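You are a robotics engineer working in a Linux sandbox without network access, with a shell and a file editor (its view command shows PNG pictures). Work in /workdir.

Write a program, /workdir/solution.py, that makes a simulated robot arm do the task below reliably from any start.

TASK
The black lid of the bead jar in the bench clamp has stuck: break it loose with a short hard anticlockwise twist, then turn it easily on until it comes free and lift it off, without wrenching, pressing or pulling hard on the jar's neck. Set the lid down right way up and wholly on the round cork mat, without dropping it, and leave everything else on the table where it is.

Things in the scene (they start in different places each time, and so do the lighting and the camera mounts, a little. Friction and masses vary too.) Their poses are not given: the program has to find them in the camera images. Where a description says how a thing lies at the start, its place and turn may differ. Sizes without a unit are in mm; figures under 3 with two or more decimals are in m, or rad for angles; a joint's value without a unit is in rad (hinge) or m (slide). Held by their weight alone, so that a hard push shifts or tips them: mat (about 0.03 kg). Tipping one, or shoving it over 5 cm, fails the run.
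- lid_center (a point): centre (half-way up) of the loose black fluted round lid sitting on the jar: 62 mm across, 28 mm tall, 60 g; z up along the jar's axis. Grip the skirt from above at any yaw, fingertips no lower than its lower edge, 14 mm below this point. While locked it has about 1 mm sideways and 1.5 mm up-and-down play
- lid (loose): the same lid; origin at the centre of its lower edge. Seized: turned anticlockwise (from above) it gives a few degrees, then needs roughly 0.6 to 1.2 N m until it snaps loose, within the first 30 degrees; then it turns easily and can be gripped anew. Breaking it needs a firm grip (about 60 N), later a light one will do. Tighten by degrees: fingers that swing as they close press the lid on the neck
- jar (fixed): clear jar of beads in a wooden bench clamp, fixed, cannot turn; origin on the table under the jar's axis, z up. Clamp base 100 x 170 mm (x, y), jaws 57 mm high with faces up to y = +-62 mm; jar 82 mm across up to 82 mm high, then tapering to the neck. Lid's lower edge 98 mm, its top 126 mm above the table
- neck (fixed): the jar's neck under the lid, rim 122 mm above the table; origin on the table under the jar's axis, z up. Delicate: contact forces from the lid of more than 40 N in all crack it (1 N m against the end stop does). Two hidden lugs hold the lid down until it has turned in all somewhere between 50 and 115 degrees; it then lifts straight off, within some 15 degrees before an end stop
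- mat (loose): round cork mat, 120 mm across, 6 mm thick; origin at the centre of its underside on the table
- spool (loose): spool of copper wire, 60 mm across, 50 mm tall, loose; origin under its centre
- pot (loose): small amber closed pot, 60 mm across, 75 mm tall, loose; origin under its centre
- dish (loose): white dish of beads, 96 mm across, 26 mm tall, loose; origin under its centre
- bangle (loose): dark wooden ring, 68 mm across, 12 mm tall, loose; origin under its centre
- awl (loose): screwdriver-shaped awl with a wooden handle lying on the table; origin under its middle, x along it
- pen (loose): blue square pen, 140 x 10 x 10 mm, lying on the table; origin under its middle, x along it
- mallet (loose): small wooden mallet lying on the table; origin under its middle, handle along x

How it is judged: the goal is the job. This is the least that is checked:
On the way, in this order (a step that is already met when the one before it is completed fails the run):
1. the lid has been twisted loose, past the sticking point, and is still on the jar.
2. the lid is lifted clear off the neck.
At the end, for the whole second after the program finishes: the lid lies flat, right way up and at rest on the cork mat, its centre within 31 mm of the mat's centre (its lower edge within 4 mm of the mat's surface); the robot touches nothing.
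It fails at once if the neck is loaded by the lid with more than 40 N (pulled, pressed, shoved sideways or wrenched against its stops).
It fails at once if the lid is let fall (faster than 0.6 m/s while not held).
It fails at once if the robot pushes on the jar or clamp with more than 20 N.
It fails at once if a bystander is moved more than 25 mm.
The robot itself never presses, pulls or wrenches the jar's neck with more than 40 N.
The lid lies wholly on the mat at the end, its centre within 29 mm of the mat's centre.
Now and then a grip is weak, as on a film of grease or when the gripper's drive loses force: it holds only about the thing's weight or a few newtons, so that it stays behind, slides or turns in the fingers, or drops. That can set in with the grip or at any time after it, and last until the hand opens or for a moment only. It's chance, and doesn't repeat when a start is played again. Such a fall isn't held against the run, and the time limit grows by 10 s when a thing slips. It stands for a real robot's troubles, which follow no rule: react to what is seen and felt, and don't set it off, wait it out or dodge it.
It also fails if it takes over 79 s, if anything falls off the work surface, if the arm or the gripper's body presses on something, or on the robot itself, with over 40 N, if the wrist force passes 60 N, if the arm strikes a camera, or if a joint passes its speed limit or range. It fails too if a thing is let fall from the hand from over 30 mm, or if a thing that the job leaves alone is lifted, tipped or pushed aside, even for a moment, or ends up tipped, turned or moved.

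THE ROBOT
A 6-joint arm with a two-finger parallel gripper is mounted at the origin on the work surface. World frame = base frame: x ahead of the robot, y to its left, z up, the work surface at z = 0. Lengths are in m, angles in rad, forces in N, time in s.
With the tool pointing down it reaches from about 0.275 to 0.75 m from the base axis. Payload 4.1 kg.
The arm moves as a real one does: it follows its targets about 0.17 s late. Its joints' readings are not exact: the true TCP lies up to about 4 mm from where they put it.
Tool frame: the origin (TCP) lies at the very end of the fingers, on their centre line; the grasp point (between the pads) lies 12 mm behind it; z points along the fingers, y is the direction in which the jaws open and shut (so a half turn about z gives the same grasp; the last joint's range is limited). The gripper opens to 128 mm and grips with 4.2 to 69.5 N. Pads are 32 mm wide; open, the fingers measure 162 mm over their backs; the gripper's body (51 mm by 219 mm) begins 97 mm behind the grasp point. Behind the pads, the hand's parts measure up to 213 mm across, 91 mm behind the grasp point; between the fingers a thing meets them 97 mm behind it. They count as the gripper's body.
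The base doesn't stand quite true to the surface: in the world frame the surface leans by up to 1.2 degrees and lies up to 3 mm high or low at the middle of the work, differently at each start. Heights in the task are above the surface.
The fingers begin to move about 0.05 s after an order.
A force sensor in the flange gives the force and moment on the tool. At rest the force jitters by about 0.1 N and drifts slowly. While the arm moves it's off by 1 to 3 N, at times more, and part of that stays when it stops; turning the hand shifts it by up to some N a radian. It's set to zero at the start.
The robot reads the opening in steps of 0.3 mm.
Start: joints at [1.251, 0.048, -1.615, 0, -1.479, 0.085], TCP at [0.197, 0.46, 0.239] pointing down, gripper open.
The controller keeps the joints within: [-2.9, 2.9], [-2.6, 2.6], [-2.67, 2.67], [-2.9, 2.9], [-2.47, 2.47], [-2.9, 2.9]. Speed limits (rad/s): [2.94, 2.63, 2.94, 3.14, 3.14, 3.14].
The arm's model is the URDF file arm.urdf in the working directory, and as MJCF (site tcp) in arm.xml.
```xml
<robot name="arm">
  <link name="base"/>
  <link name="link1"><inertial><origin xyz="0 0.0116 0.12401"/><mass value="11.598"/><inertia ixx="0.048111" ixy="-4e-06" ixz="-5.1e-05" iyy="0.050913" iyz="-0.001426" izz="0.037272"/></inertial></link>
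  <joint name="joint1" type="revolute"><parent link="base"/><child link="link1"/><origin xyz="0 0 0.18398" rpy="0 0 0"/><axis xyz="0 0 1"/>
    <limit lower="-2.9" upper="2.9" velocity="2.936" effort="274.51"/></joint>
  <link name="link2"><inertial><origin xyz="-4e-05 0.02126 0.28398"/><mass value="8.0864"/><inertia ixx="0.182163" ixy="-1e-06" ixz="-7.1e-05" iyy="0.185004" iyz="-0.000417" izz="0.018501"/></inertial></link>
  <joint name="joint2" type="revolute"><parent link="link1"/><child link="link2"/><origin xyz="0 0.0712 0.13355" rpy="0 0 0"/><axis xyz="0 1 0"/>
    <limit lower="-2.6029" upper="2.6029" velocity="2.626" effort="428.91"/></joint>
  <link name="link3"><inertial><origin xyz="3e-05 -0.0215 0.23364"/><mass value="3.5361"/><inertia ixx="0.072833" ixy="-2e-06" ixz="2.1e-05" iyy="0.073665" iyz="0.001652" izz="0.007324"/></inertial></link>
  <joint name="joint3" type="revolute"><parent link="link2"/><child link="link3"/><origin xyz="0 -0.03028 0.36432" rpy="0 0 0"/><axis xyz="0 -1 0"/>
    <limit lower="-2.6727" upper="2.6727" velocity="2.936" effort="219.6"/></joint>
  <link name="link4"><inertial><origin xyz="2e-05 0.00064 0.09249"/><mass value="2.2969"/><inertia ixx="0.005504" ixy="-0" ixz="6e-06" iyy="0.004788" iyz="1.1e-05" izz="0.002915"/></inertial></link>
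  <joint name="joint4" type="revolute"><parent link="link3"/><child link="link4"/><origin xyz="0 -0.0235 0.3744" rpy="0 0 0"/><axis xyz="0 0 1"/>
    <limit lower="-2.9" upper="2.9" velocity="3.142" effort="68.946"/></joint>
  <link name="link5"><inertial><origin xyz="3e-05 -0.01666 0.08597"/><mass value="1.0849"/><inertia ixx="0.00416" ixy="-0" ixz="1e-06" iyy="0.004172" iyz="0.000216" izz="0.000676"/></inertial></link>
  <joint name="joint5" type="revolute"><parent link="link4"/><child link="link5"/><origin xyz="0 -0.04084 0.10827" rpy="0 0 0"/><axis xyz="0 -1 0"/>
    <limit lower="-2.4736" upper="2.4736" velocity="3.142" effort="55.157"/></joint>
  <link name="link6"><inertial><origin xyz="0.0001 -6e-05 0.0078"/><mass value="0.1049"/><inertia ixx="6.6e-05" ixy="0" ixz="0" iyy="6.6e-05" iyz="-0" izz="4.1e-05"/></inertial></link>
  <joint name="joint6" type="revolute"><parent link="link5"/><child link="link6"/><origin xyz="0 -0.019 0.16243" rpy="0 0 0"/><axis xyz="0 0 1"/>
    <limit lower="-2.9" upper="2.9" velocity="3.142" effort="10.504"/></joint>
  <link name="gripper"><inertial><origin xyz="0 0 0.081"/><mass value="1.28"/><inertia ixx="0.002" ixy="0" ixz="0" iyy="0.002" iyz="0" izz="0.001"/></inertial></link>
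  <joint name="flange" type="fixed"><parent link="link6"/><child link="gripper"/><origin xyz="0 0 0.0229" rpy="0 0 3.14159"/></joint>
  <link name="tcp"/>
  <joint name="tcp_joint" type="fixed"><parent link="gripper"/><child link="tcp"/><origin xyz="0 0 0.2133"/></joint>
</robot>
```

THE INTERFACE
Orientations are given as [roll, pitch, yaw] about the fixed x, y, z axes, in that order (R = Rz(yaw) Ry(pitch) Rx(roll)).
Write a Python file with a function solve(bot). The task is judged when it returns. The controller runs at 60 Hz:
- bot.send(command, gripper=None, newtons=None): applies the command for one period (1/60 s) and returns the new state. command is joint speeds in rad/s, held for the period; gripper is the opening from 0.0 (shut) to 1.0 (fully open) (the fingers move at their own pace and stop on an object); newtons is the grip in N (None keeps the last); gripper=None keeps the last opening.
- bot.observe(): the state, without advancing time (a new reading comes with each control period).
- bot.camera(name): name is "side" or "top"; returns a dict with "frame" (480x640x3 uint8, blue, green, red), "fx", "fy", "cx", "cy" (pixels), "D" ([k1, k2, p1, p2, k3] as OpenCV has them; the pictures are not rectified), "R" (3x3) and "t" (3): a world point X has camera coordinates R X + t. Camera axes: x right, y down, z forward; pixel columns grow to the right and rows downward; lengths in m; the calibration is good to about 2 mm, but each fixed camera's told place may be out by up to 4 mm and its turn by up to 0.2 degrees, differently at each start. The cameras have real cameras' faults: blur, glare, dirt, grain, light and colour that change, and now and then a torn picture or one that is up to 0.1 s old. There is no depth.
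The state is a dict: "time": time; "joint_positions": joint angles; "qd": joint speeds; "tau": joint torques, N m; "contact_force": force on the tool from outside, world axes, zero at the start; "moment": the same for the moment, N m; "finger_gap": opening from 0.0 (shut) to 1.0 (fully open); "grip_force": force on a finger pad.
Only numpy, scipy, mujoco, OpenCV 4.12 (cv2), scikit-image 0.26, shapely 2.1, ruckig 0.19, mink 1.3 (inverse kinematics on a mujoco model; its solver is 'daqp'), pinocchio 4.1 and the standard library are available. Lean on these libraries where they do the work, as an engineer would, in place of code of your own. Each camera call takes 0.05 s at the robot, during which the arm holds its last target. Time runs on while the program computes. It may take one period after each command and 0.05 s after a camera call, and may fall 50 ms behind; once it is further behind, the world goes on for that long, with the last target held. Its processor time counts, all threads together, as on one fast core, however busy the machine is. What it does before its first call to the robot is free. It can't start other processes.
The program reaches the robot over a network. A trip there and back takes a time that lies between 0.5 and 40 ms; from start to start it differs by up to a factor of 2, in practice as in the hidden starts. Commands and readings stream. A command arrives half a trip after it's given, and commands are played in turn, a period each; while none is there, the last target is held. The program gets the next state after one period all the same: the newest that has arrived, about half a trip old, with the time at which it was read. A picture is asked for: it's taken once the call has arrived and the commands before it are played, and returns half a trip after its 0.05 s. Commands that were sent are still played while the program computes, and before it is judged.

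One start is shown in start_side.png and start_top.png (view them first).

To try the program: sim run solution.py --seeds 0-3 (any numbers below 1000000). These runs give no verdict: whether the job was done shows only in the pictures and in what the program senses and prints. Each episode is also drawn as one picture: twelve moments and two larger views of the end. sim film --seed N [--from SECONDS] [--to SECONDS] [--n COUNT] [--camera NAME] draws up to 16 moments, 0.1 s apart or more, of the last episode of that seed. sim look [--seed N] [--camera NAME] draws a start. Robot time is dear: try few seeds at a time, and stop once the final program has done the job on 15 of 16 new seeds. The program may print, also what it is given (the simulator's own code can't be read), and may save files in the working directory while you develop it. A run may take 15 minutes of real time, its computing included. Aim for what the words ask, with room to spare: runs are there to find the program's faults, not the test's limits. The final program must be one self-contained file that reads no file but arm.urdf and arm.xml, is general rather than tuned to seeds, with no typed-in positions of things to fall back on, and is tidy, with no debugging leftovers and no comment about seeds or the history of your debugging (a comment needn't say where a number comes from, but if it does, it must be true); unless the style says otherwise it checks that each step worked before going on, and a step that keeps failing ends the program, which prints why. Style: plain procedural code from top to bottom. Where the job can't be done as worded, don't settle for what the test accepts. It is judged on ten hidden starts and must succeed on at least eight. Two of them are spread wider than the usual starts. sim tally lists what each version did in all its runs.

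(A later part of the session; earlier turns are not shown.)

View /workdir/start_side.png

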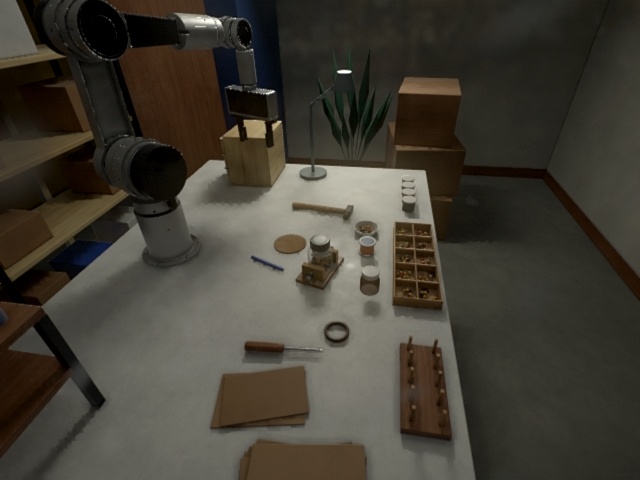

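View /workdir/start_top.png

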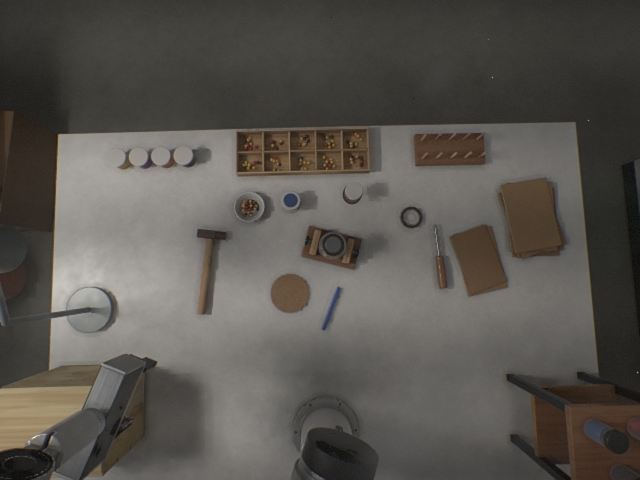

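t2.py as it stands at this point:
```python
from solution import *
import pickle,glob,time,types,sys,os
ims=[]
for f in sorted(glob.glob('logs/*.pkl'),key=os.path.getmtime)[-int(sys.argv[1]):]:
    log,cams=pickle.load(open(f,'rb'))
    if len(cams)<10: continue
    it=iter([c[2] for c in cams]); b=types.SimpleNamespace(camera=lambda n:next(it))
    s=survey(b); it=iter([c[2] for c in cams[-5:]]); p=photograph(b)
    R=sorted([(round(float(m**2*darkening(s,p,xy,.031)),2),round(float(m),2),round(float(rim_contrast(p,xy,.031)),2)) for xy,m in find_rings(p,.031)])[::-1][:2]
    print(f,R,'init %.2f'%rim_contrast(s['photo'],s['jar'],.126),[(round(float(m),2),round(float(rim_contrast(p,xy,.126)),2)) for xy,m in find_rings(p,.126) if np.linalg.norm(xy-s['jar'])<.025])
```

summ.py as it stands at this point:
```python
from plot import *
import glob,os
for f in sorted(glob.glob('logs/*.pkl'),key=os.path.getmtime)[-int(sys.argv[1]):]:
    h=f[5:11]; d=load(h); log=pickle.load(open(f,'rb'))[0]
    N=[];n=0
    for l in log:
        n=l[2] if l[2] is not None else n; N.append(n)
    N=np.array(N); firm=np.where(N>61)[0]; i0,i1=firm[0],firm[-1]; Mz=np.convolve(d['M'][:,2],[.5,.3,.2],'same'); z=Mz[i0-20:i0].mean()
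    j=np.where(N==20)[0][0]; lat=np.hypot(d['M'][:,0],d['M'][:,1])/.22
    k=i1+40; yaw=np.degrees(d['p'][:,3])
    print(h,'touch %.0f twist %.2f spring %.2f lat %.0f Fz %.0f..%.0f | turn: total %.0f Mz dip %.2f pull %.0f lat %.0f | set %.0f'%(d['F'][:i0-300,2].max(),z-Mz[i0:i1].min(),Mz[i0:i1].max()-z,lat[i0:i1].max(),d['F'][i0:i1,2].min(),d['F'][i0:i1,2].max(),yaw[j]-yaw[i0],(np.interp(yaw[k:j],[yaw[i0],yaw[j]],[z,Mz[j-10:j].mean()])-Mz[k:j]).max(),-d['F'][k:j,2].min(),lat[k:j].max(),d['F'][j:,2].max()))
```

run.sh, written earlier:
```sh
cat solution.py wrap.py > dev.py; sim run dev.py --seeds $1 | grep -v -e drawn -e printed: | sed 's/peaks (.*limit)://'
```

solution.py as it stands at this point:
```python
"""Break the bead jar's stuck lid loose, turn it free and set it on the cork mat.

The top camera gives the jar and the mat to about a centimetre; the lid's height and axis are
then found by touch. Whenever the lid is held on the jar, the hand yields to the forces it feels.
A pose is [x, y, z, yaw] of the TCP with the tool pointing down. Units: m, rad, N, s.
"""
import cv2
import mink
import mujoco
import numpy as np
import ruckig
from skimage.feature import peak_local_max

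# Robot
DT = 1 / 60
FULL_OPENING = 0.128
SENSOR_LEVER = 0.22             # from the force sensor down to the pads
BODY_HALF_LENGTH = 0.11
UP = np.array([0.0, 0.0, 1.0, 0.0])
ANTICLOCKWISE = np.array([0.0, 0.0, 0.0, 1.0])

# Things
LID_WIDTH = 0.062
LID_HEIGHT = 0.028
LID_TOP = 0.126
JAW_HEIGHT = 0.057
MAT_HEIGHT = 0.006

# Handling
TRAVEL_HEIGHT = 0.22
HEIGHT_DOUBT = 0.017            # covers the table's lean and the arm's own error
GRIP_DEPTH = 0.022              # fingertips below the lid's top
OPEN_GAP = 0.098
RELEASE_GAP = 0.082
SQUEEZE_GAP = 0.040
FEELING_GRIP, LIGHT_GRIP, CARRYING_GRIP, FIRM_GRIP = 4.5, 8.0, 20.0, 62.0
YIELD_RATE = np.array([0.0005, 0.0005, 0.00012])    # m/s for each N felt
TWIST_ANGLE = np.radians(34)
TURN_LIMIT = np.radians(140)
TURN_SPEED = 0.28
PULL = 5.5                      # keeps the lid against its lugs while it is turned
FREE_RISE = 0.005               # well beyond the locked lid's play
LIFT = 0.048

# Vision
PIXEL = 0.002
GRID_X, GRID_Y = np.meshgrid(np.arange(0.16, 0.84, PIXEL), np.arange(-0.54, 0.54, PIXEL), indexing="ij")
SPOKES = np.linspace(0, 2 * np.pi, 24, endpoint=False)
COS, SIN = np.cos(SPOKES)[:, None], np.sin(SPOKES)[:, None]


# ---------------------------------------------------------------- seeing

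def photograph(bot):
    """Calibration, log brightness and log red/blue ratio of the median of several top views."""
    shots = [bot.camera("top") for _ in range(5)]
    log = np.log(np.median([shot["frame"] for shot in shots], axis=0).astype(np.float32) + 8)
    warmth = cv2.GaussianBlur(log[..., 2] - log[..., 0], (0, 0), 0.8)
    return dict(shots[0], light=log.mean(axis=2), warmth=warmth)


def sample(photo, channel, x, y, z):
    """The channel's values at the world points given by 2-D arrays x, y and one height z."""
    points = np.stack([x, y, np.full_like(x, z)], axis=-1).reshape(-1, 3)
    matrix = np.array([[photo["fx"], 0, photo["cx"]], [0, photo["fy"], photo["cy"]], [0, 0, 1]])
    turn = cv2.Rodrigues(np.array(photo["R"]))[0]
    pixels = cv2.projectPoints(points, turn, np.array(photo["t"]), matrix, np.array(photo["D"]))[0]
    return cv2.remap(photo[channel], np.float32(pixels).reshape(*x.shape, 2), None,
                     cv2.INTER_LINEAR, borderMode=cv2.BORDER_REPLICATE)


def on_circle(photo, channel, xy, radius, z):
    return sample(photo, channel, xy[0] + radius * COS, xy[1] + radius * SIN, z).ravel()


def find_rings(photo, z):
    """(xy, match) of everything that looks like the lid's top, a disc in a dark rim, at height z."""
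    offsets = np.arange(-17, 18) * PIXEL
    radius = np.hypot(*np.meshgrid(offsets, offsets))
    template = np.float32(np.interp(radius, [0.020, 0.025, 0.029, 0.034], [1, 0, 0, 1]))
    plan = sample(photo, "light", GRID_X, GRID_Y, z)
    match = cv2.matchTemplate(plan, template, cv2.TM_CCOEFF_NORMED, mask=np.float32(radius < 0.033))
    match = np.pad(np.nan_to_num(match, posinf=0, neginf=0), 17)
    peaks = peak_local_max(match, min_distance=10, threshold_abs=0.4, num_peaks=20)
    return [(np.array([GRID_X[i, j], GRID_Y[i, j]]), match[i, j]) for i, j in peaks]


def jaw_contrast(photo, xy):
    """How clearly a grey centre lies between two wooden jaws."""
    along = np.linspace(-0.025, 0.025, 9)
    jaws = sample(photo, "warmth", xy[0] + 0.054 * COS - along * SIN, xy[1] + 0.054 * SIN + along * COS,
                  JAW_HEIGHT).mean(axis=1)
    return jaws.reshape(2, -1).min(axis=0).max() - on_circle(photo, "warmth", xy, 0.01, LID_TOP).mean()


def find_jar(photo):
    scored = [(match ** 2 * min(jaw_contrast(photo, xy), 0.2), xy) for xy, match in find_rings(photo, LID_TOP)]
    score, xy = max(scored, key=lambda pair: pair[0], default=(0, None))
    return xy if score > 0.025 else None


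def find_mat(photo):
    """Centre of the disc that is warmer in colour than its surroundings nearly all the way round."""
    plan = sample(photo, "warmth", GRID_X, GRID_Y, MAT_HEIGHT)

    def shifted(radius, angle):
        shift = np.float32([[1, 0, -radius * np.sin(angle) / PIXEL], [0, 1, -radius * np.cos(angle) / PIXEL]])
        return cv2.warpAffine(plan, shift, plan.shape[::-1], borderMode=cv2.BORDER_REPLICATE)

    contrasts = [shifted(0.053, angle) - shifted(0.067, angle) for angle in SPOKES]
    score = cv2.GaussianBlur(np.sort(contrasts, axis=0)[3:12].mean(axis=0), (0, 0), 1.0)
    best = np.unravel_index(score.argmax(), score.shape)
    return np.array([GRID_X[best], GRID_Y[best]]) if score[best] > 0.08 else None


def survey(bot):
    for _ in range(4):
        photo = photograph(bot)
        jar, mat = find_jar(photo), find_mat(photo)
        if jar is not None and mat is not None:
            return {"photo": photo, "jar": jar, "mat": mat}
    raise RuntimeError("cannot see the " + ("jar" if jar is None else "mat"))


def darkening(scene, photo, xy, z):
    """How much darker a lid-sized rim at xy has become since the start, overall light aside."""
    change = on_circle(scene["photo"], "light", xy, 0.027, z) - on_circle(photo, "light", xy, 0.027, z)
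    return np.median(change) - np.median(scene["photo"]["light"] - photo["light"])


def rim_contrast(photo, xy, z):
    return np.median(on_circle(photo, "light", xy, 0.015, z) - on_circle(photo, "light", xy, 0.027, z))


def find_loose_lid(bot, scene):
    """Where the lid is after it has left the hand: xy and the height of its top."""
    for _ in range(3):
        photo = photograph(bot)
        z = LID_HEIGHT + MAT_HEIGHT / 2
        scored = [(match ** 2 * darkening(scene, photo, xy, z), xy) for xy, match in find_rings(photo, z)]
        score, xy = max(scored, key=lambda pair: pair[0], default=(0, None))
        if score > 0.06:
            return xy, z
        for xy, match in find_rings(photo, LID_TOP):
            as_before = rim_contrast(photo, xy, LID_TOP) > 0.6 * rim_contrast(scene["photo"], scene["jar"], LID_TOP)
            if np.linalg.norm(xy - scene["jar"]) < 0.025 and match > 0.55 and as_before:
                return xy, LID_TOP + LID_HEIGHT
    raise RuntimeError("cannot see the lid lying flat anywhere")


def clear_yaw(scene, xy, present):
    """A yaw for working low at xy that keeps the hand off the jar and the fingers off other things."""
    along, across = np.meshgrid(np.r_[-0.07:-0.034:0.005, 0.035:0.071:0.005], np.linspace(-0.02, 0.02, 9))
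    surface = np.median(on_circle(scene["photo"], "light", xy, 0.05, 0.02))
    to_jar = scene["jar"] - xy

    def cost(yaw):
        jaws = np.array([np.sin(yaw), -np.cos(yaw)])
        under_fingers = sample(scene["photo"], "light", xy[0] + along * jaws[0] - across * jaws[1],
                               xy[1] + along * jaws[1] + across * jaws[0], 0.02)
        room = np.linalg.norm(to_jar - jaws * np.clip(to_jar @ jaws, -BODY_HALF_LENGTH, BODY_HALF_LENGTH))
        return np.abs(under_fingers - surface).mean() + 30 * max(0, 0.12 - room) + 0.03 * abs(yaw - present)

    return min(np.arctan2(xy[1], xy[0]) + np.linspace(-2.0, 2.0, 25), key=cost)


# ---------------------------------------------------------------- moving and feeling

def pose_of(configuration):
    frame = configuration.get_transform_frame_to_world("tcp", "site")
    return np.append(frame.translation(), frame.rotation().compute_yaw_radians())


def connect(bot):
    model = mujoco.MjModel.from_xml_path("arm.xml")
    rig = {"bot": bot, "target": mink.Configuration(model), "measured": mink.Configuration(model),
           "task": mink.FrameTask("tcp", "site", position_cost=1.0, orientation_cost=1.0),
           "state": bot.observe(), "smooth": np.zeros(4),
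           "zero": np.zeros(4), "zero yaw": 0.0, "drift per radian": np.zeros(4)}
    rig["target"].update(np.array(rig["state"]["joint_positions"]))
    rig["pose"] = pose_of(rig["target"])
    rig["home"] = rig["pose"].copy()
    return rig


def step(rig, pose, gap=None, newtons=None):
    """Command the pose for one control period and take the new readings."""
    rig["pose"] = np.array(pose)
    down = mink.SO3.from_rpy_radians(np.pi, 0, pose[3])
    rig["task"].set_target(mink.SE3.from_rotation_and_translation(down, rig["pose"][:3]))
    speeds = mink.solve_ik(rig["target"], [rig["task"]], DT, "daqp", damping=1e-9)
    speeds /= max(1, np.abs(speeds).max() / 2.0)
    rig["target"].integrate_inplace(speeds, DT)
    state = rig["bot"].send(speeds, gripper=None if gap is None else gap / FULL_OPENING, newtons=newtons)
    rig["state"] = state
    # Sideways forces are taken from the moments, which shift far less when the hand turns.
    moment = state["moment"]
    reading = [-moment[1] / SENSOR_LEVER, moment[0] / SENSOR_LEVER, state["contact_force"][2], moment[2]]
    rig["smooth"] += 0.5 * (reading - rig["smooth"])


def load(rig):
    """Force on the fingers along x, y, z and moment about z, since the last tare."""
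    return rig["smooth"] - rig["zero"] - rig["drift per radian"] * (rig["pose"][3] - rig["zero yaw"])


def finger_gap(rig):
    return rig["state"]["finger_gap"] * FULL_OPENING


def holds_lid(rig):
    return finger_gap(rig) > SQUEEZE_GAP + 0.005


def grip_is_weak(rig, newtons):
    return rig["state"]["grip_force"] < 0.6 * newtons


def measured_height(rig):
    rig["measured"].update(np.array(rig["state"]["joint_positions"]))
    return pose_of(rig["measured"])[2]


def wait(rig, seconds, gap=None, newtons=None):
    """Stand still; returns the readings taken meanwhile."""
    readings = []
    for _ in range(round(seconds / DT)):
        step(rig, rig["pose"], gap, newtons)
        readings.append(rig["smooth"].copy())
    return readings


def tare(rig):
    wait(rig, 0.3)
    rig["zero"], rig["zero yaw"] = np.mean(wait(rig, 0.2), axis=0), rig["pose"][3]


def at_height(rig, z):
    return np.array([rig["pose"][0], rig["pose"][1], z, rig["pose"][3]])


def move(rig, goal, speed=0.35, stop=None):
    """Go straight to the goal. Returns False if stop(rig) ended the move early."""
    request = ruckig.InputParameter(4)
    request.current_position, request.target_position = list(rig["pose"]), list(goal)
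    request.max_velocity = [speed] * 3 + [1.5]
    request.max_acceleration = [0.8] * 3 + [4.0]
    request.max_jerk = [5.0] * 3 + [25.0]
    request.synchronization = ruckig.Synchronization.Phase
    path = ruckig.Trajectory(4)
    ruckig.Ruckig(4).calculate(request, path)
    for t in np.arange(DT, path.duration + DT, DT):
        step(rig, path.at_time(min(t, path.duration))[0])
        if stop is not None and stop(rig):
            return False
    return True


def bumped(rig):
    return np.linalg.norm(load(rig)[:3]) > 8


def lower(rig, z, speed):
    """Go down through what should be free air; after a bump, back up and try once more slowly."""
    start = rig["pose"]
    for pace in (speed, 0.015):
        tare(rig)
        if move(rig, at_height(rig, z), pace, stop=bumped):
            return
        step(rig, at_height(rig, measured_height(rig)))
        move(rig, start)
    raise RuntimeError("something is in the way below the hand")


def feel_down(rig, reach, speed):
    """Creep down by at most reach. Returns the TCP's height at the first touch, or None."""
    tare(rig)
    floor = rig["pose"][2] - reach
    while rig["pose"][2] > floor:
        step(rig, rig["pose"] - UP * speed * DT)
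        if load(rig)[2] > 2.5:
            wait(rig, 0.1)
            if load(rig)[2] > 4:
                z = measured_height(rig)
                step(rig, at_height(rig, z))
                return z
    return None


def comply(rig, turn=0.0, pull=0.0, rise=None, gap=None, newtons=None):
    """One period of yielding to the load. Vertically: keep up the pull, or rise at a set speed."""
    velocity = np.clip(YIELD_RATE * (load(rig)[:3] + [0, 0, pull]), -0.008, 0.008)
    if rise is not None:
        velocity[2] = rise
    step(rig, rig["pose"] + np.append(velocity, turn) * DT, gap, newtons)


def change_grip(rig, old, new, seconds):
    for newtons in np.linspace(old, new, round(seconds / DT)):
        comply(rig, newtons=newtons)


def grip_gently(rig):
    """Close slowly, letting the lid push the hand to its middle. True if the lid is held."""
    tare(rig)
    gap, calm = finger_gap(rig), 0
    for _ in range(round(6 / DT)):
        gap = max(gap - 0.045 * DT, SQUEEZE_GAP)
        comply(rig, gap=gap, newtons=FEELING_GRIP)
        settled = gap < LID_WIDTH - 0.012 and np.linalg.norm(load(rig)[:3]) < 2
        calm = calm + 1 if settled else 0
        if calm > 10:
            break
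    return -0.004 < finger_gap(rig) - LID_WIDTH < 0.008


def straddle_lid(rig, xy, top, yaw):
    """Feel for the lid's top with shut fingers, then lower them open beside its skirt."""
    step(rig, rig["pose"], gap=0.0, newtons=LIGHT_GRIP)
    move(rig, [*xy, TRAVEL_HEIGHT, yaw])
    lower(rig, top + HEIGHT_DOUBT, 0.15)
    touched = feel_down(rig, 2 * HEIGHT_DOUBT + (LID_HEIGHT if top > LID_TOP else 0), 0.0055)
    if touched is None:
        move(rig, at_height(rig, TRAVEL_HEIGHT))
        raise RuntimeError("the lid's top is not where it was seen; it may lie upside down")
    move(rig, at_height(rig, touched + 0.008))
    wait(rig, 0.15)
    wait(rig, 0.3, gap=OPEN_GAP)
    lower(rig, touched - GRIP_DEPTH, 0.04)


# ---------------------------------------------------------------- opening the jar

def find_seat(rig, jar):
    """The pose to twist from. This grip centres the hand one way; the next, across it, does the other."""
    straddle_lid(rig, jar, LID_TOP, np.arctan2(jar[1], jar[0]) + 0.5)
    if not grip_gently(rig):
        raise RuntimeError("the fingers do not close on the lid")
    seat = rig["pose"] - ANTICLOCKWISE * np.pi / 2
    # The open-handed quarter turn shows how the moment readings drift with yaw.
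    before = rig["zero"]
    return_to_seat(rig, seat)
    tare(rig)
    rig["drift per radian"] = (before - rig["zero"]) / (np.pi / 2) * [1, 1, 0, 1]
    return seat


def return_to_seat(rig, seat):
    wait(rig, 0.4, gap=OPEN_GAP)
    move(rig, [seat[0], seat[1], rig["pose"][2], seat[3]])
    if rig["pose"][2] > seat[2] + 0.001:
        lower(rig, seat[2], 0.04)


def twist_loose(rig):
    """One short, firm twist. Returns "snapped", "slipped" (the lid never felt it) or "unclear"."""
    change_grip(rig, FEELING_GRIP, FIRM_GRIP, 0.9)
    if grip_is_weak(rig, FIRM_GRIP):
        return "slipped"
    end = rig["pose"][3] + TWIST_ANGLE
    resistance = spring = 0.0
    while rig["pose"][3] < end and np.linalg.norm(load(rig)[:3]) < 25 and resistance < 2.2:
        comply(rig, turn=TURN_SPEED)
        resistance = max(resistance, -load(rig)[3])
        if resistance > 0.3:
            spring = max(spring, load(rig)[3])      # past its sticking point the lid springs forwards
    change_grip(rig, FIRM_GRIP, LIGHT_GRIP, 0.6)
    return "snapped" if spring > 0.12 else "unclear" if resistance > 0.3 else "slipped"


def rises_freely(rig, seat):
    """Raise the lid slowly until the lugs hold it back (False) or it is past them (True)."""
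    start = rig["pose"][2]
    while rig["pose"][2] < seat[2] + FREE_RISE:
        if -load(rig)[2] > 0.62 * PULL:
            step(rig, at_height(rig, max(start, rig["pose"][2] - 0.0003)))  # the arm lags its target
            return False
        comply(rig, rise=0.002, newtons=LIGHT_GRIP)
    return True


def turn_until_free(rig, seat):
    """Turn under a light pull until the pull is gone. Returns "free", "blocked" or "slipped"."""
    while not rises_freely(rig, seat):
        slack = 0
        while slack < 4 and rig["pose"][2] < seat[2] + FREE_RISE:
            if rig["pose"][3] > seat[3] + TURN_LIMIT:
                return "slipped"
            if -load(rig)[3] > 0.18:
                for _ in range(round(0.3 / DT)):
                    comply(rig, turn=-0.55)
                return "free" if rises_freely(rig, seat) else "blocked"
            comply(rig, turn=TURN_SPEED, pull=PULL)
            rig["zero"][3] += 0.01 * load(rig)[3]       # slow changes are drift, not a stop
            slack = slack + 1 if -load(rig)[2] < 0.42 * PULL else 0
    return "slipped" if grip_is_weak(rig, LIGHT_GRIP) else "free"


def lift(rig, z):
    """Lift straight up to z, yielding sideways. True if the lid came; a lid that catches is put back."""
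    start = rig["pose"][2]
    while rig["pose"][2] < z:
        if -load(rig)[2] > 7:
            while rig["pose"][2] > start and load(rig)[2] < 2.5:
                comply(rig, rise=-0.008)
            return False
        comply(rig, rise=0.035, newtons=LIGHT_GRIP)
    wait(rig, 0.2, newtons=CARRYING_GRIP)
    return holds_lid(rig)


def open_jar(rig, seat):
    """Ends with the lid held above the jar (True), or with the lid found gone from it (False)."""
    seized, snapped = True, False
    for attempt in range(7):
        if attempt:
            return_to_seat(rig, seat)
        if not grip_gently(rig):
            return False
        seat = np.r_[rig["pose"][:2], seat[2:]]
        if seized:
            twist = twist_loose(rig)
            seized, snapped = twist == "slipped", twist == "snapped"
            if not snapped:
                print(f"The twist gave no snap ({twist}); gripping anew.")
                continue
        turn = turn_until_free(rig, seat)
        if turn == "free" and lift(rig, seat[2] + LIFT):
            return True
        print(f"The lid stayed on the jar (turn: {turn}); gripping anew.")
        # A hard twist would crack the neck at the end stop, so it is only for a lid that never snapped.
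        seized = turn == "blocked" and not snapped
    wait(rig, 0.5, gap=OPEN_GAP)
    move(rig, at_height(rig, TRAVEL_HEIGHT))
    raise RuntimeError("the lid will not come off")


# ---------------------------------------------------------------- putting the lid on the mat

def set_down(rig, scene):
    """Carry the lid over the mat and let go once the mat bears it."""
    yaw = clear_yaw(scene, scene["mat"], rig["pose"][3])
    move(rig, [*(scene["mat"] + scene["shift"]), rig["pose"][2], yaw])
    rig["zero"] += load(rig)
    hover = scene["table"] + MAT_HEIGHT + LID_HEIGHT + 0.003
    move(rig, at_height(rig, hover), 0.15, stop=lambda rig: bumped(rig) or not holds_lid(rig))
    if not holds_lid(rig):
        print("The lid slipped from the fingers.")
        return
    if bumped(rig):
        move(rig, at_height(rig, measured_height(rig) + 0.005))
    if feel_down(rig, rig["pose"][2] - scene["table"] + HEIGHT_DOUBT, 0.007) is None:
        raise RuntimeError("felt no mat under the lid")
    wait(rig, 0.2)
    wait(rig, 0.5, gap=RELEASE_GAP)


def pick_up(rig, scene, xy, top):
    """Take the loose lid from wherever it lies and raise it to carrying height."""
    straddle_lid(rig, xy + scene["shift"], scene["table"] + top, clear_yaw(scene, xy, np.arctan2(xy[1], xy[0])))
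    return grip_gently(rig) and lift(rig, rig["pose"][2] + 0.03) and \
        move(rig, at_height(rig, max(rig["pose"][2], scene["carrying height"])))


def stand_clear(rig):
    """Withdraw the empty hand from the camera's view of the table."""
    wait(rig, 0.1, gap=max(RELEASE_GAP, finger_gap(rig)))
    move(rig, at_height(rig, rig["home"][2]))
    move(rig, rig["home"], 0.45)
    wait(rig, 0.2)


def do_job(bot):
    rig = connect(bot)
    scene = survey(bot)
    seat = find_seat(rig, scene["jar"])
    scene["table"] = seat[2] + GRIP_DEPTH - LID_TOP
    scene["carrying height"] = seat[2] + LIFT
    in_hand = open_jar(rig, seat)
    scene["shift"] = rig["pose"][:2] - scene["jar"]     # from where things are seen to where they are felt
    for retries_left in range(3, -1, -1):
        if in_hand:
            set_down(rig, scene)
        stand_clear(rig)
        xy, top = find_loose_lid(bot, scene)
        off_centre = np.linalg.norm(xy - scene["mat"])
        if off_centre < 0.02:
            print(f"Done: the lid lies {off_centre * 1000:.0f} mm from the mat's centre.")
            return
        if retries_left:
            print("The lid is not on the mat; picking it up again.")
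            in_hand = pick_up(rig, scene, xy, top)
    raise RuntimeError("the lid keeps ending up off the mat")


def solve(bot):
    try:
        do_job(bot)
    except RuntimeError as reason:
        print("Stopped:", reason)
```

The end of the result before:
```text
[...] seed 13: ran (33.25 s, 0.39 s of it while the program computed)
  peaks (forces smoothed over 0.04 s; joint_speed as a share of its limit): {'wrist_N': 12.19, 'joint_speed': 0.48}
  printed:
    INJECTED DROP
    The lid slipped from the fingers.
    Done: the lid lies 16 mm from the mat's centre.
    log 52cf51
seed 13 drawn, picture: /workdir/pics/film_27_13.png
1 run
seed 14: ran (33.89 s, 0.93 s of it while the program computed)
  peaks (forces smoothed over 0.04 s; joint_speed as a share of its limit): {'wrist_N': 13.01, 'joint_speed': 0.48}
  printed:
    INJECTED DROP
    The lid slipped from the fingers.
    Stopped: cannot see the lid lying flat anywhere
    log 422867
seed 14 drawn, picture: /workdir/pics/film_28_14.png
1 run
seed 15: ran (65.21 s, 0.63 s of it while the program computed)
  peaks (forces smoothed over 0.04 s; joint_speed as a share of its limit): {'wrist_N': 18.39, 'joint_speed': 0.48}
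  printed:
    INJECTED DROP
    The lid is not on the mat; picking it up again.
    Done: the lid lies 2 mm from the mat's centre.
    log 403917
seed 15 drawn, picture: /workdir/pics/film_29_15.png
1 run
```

```bash
cd /workdir; python t2.py 3; cat > crops.py <<'E'
from solution import *
import pickle,sys
rows=[]
for h in sys.argv[1:]:
    log,cams=pickle.load(open(f'logs/{h}.pkl','rb'))
    idx=sorted(set(c[0] for c in cams)); r=[]
    for i in (idx+idx[-1:]*2)[:3]:
        cs=[c[2] for c in cams if c[0]==i]; fr=np.median([c['frame'] for c in cs],0).astype(np.uint8)
        x,y=np.meshgrid(np.arange(.75,.33,-.001),np.arange(.32,-.32,-.001),indexing='ij')
        r.append(sample(dict(cs[0],f=fr),'f',x,y,.03))
    rows.append(np.hstack(r))
cv2.imwrite('m.png',np.vstack(rows))
E
python crops.py 52cf51 422867 403917; python plot.py 403917 26 66 m2.png
```

View /workdir/m.png

View /workdir/pics/film_28_14.png

View /workdir/m2.png

```text
logs/52cf51.pkl [(0.37, 0.89, 0.42), (-0.0, 0.82, 0.67)] init 0.52 [(0.45, 0.16)]
logs/422867.pkl [(0.02, 0.58, 0.03), (0.02, 0.54, 0.02)] init 0.57 []
logs/403917.pkl [(0.46, 0.9, 0.51), (-0.0, 0.83, 0.72)] init 0.46 [(0.47, 0.12)]
```

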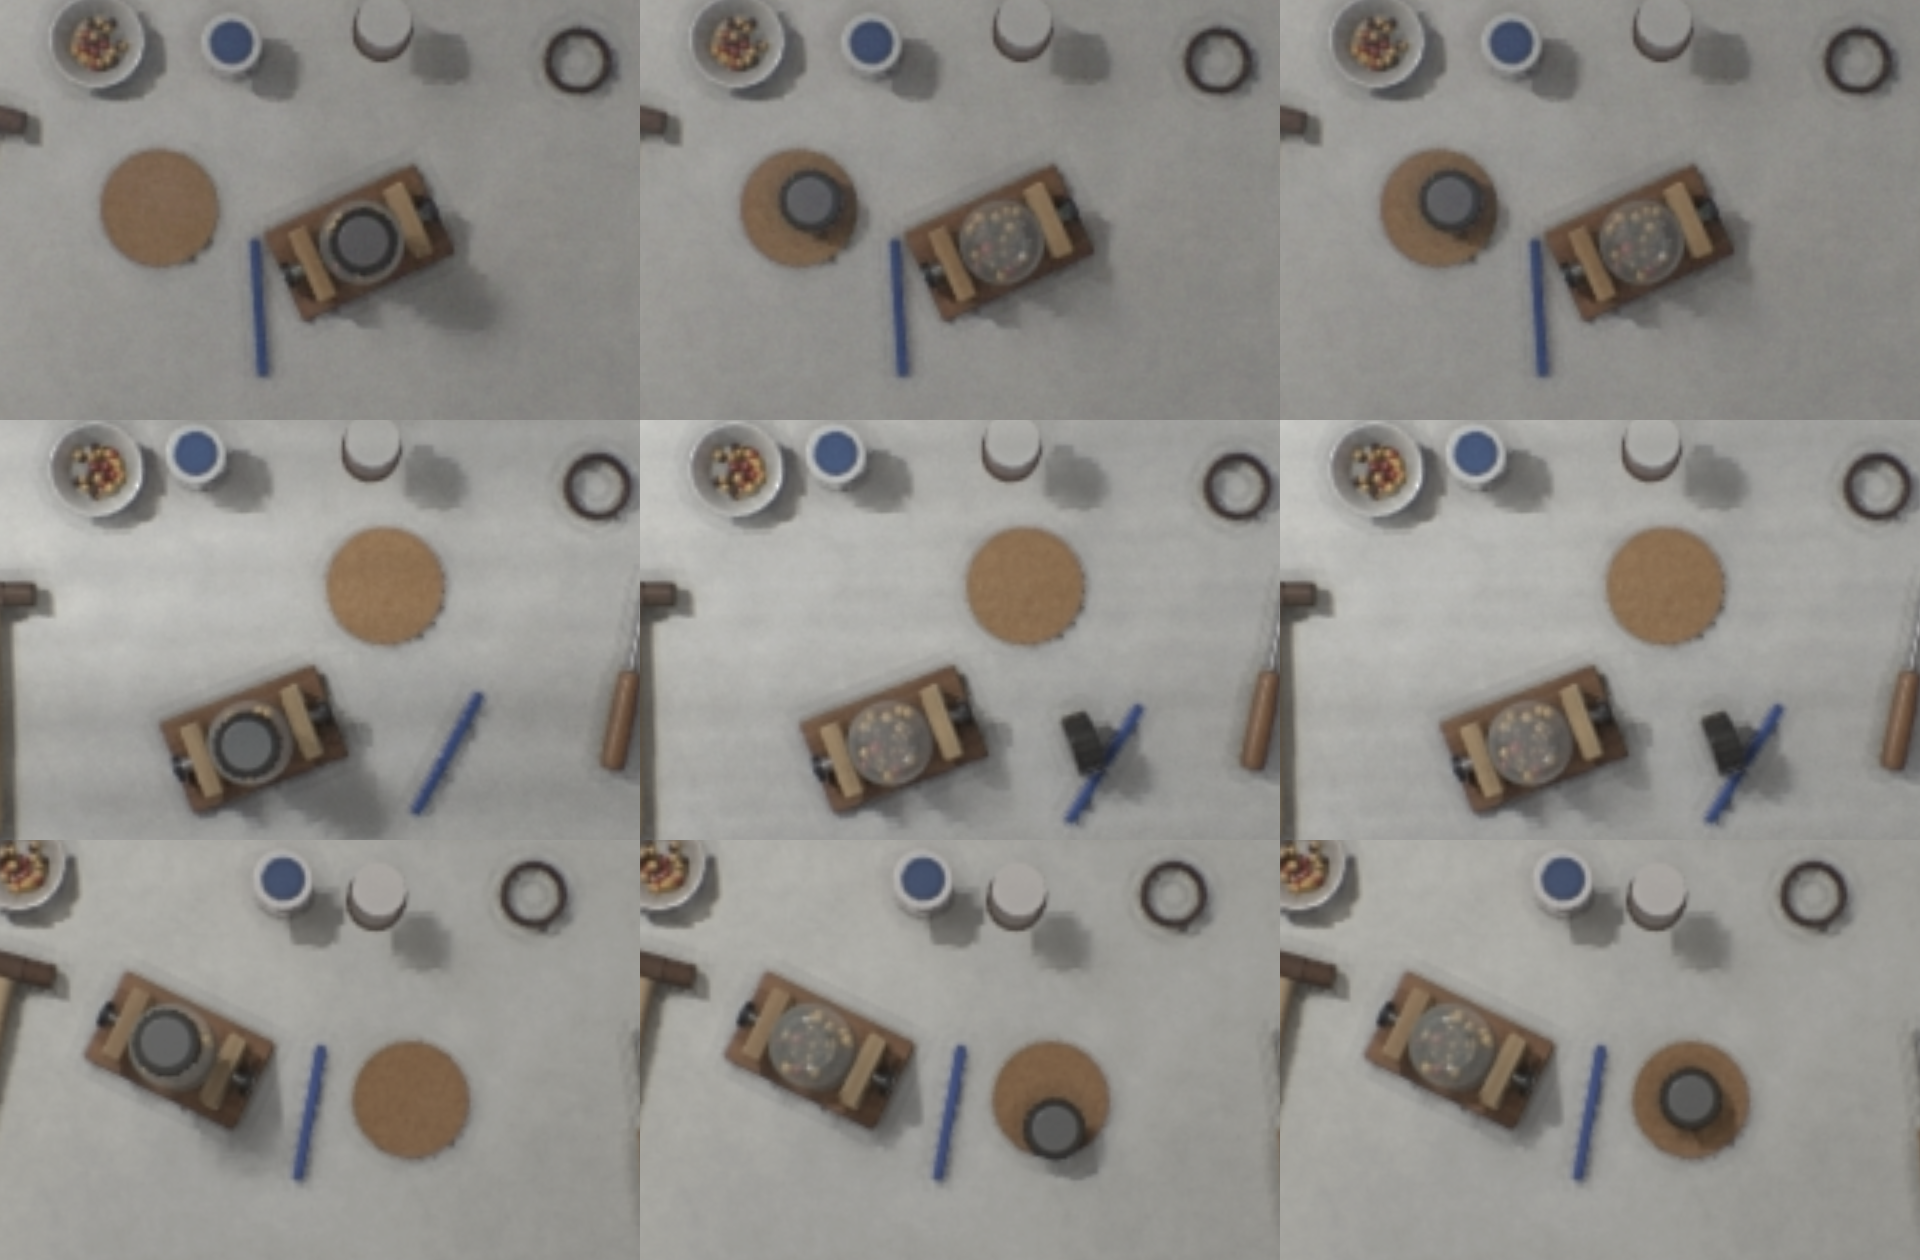

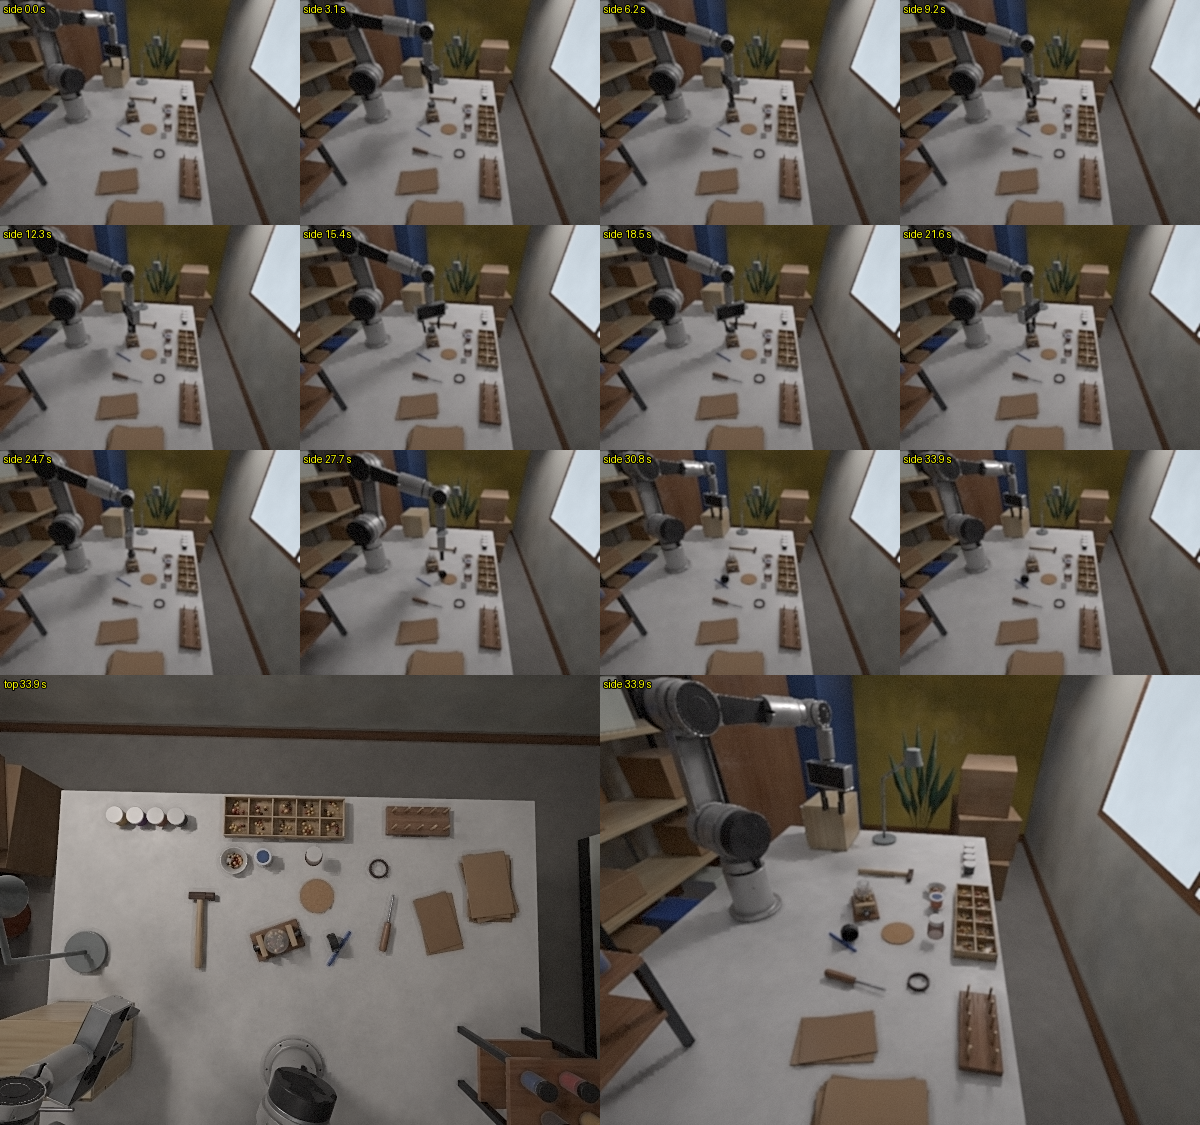

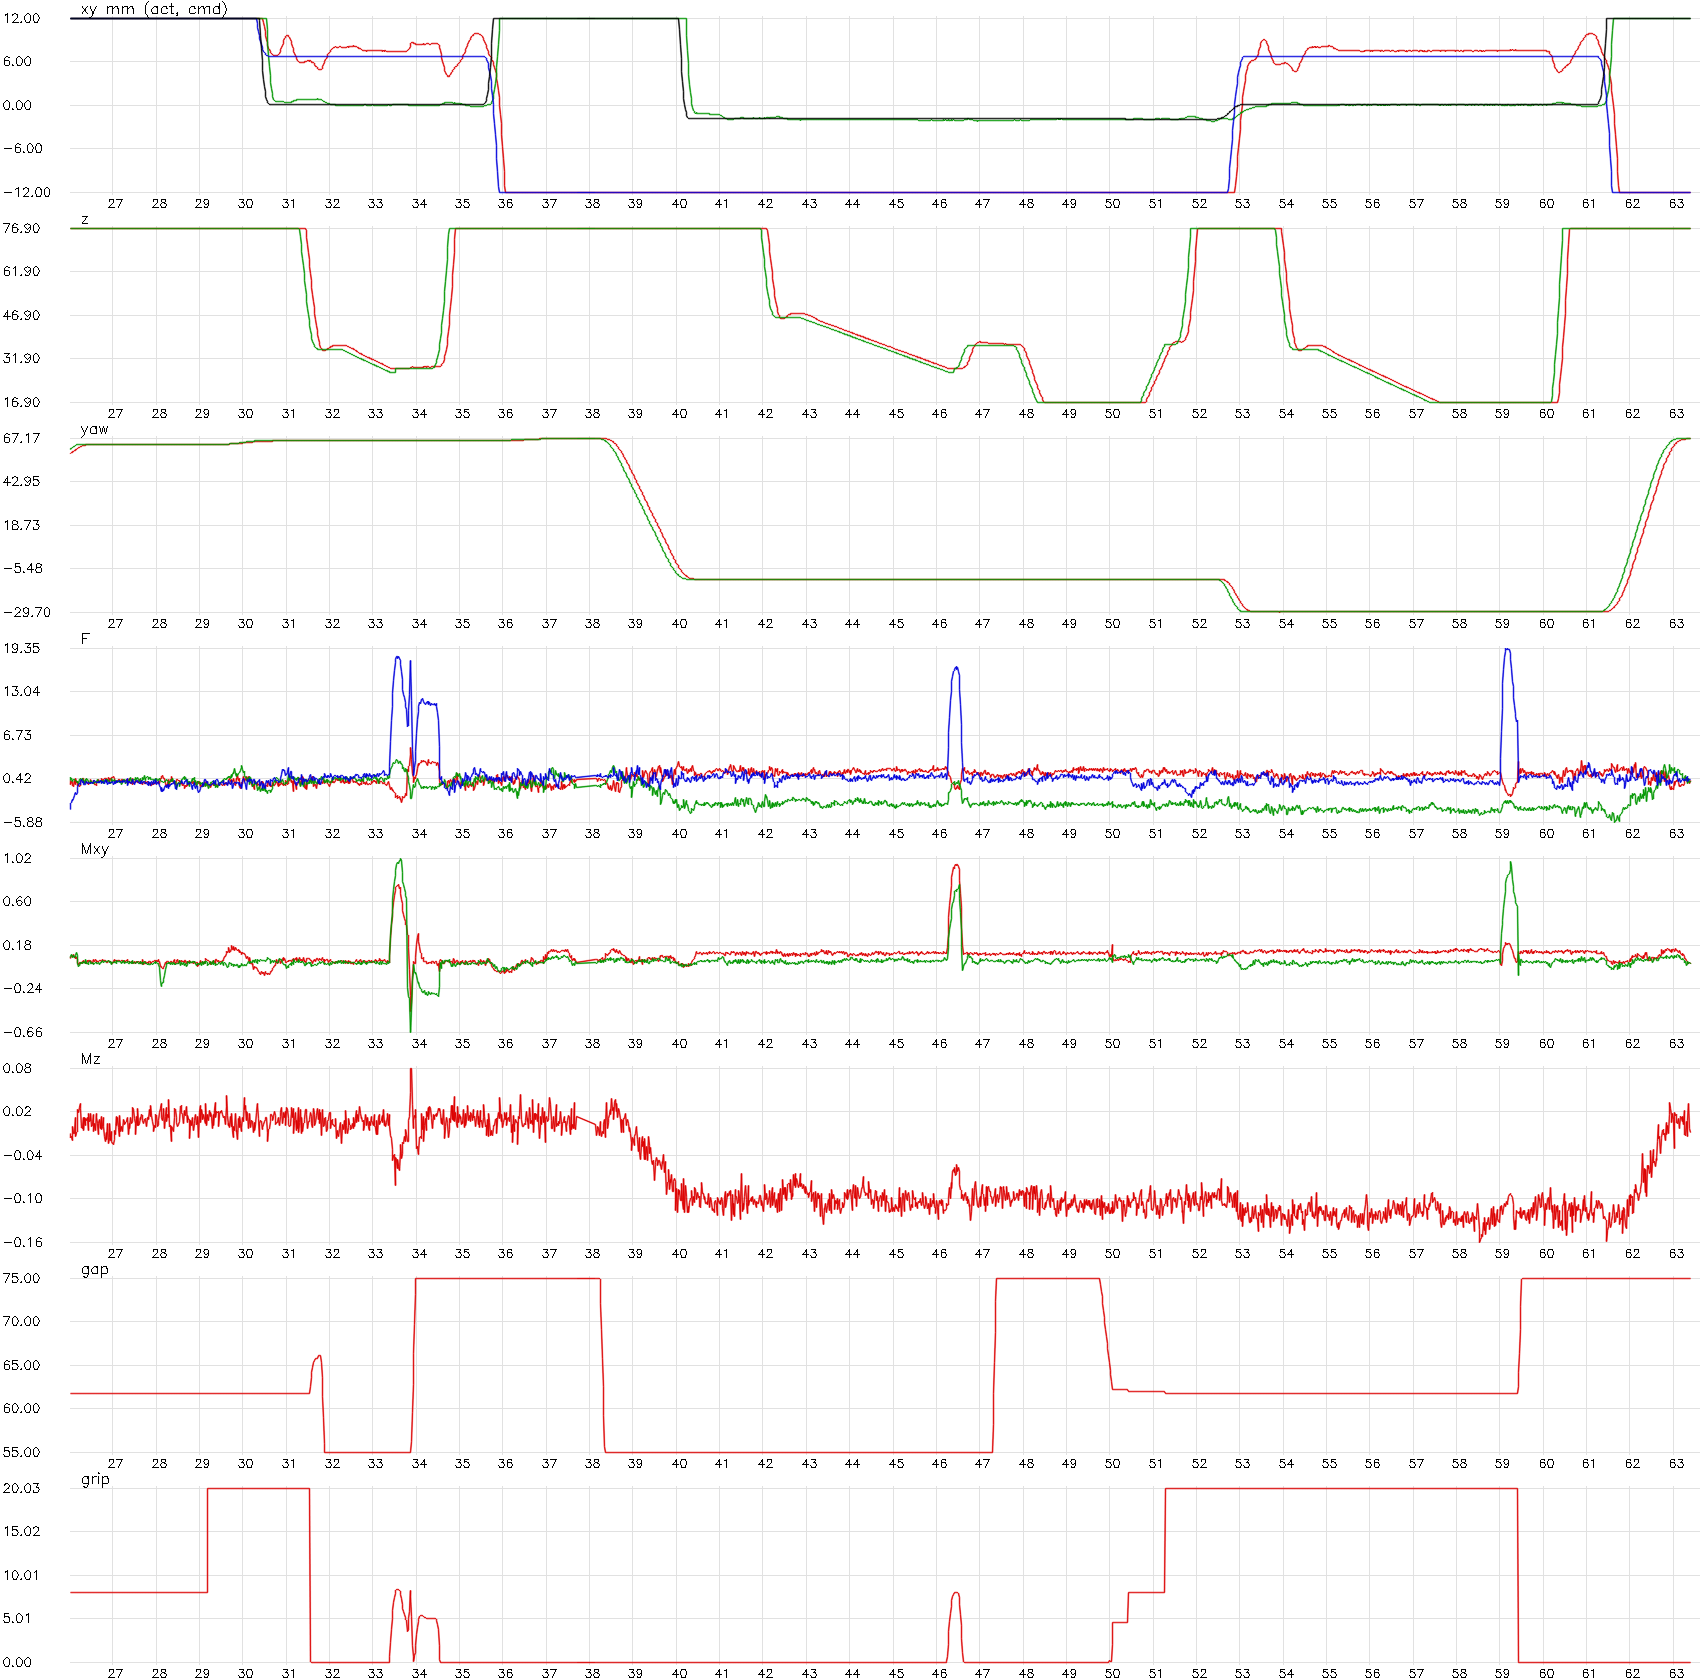

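```bash
cd /workdir; python - <<'E'
s=open('solution.py').read()
def rep(a,b):
    global s
    assert s.count(a)==1,a
    s=s.replace(a,b)
a=s.index('def find_loose_lid'); b=s.index('def clear_yaw')
s=s[:a]+'''def find_loose_lid(scene, photo):
    """xy and greatest likely top height of the lid lying right way up on the table or the jar, or None."""
    z = LID_HEIGHT + MAT_HEIGHT / 2
    scored = [(match ** 2 * darkening(scene, photo, xy, z), xy)
              for xy, match in find_rings(photo, z) if rim_contrast(photo, xy, z) > 0.08]
    score, xy = max(scored, key=lambda pair: pair[0], default=(0, None))
    if score > 0.06:
        return xy, z
    for xy, match in find_rings(photo, LID_TOP):
        as_before = rim_contrast(photo, xy, LID_TOP) > 0.6 * rim_contrast(scene["photo"], scene["jar"], LID_TOP)
        if np.linalg.norm(xy - scene["jar"]) < 0.025 and match > 0.55 and as_before:
            return xy, LID_TOP + LID_HEIGHT
    return None


def look_again(bot, scene):
    """Find the lid after it has left the hand, and the mat too, in case it was shifted."""
    for _ in range(4):
        photo = photograph(bot)
        lid = find_loose_lid(scene, photo)
        if lid is not None:
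            mat = find_mat(photo)
            if mat is not None and np.linalg.norm(mat - scene["mat"]) < 0.05:
                scene["mat"] = mat
            return lid
    raise RuntimeError("cannot see the lid lying flat and right way up anywhere")


'''+s[b:]
rep("xy, top = find_loose_lid(bot, scene)","xy, top = look_again(bot, scene)")
rep('"""xy and greatest likely top height of the lid lying right way up on the table or the jar, or None."""','"""(xy, height to feel for its top) of the lid lying right way up on the table or the jar, or None."""')
rep('''    if not grip_gently(rig):
        raise RuntimeError("the fingers do not close on the lid")
''','''    for _ in range(3):
        if grip_gently(rig):
            break
        wait(rig, 0.4, gap=OPEN_GAP)
    else:
        raise RuntimeError("the fingers do not close on the lid")
''')
rep('''        if not grip_gently(rig):
            return False
        seat''','''        if not grip_gently(rig):
            if finger_gap(rig) < LID_WIDTH:
                return False
            continue
        seat''')
a=s.index('    if not holds_lid(rig):\n        print("The lid slipped'); b=s.index('def stand_clear')
s=s[:a]+'''    if bumped(rig):
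        move(rig, at_height(rig, measured_height(rig) + 0.005))
    if holds_lid(rig) and feel_down(rig, rig["pose"][2] - scene["table"] + HEIGHT_DOUBT, 0.007) is None:
        raise RuntimeError("felt no mat under the lid")
    wait(rig, 0.2)
    if holds_lid(rig):
        wait(rig, 0.5, gap=RELEASE_GAP)
    else:
        print("The lid slipped from the fingers.")
        move(rig, rig["pose"] + UP * 0.02)      # so that opening does not drag a lid lying below
        wait(rig, 0.2)


def pick_up(rig, scene, xy, top):
    """Take the loose lid from where it lies and raise it to carrying height. True if it came."""
    yaw = clear_yaw(scene, xy, np.arctan2(xy[1], xy[0]))
    straddle_lid(rig, xy + scene["shift"], scene["table"] + top, yaw)
    if not grip_gently(rig) or not lift(rig, rig["pose"][2] + 0.03):
        return False
    move(rig, at_height(rig, max(rig["pose"][2], scene["carrying height"])))
    return holds_lid(rig)


'''+s[b:]
rep('''    touched = feel_down(rig, 2 * HEIGHT_DOUBT + (LID_HEIGHT if top > LID_TOP else 0), 0.0055)''','''    touched = feel_down(rig, 2 * HEIGHT_DOUBT + leeway, 0.0055)''')
rep('''def straddle_lid(rig, xy, top, yaw):
    """Feel for the lid's top with shut fingers, then lower them open beside its skirt."""''','''def straddle_lid(rig, xy, top, yaw, leeway=0.0):
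    """Touch the lid's top (at top, or up to leeway lower), then lower the open fingers beside its skirt."""''')
rep("lower(rig, top + HEIGHT_DOUBT, 0.15)","lower(rig, top + HEIGHT_DOUBT, 0.15)")
rep('''    straddle_lid(rig, xy + scene["shift"], scene["table"] + top, yaw)''','''    leeway = LID_HEIGHT if top > LID_TOP else 0.0       # on the jar it may be seated or perched on the rim
    straddle_lid(rig, xy + scene["shift"], scene["table"] + top, yaw, leeway)''')
open('solution.py','w').write(s)
E
python -m pyflakes solution.py 2>/dev/null; for p in "16 3" "17 60"; do set -- $p; (cat solution.py; echo "DROP_AT=$2"; cat inj.py wrap.py) > drop_test.py; sim run drop_test.py --seeds $1; done; bash run.sh 18-21; python summ.py 4
```

```text
seed 16: stopped at 79.00 s: out of time (79.0 s, 1.12 s of it while the program computed)
  peaks (forces smoothed over 0.04 s; joint_speed as a share of its limit): {'wrist_N': 14.12, 'joint_speed': 0.48}
  printed:
    INJECTED DROP
    The lid slipped from the fingers.
    The lid is not on the mat; picking it up again.
    The lid is not on the mat; picking it up again.
    The lid is not on the mat; picking it up again.
    log 930a46
seed 16 drawn, picture: /workdir/pics/film_30_16.png
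1 run
seed 17: ran (65.63 s, 0.7 s of it while the program computed)
  peaks (forces smoothed over 0.04 s; joint_speed as a share of its limit): {'wrist_N': 21.07, 'joint_speed': 0.48}
  printed:
    INJECTED DROP
    The lid slipped from the fingers.
    The lid is not on the mat; picking it up again.
    Done: the lid lies 2 mm from the mat's centre.
    log ad4181
seed 17 drawn, picture: /workdir/pics/film_31_17.png
1 run
seed 18: ran (42.95 s, 0.47 s of it while the program computed)
   {'wrist_N': 14.74, 'joint_speed': 0.48}
    Done: the lid lies 2 mm from the mat's centre.
    log fda580
seed 19: ran (51.3 s, 0.52 s of it while the program computed)
   {'wrist_N': 16.79, 'joint_speed': 0.48}
    The twist gave no snap (slipped); gripping anew.
    The twist gave no snap (slipped); gripping anew.
    The twist gave no snap (slipped); gripping anew.
    Done: the lid lies 2 mm from the mat's centre.
    log 188631
seed 20: ran (39.57 s, 0.47 s of it while the program computed)
   {'wrist_N': 18.0, 'joint_speed': 0.48}
    Done: the lid lies 3 mm from the mat's centre.
    log 261e6d
seed 21: ran (42.18 s, 0.53 s of it while the program computed)
   {'wrist_N': 14.48, 'joint_speed': 0.48}
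    Done: the lid lies 3 mm from the mat's centre.
    log ccb7f1
4 run
261e6d touch 13 twist 1.40 spring 0.31 lat 10 Fz -3..5 | turn: total 75 Mz dip 0.06 pull 8 lat 3 | set 18
ccb7f1 touch 9 twist 0.90 spring 0.27 lat 10 Fz -2..2 | turn: total 98 Mz dip 0.05 pull 8 lat 2 | set 15
fda580 touch 13 twist 1.09 spring 0.35 lat 10 Fz -2..2 | turn: total 99 Mz dip 0.12 pull 15 lat 1 | set 15
188631 touch 10 twist 1.20 spring 0.37 lat 9 Fz -3..7 | turn: total 83 Mz dip 0.07 pull 14 lat 2 | set 18
```

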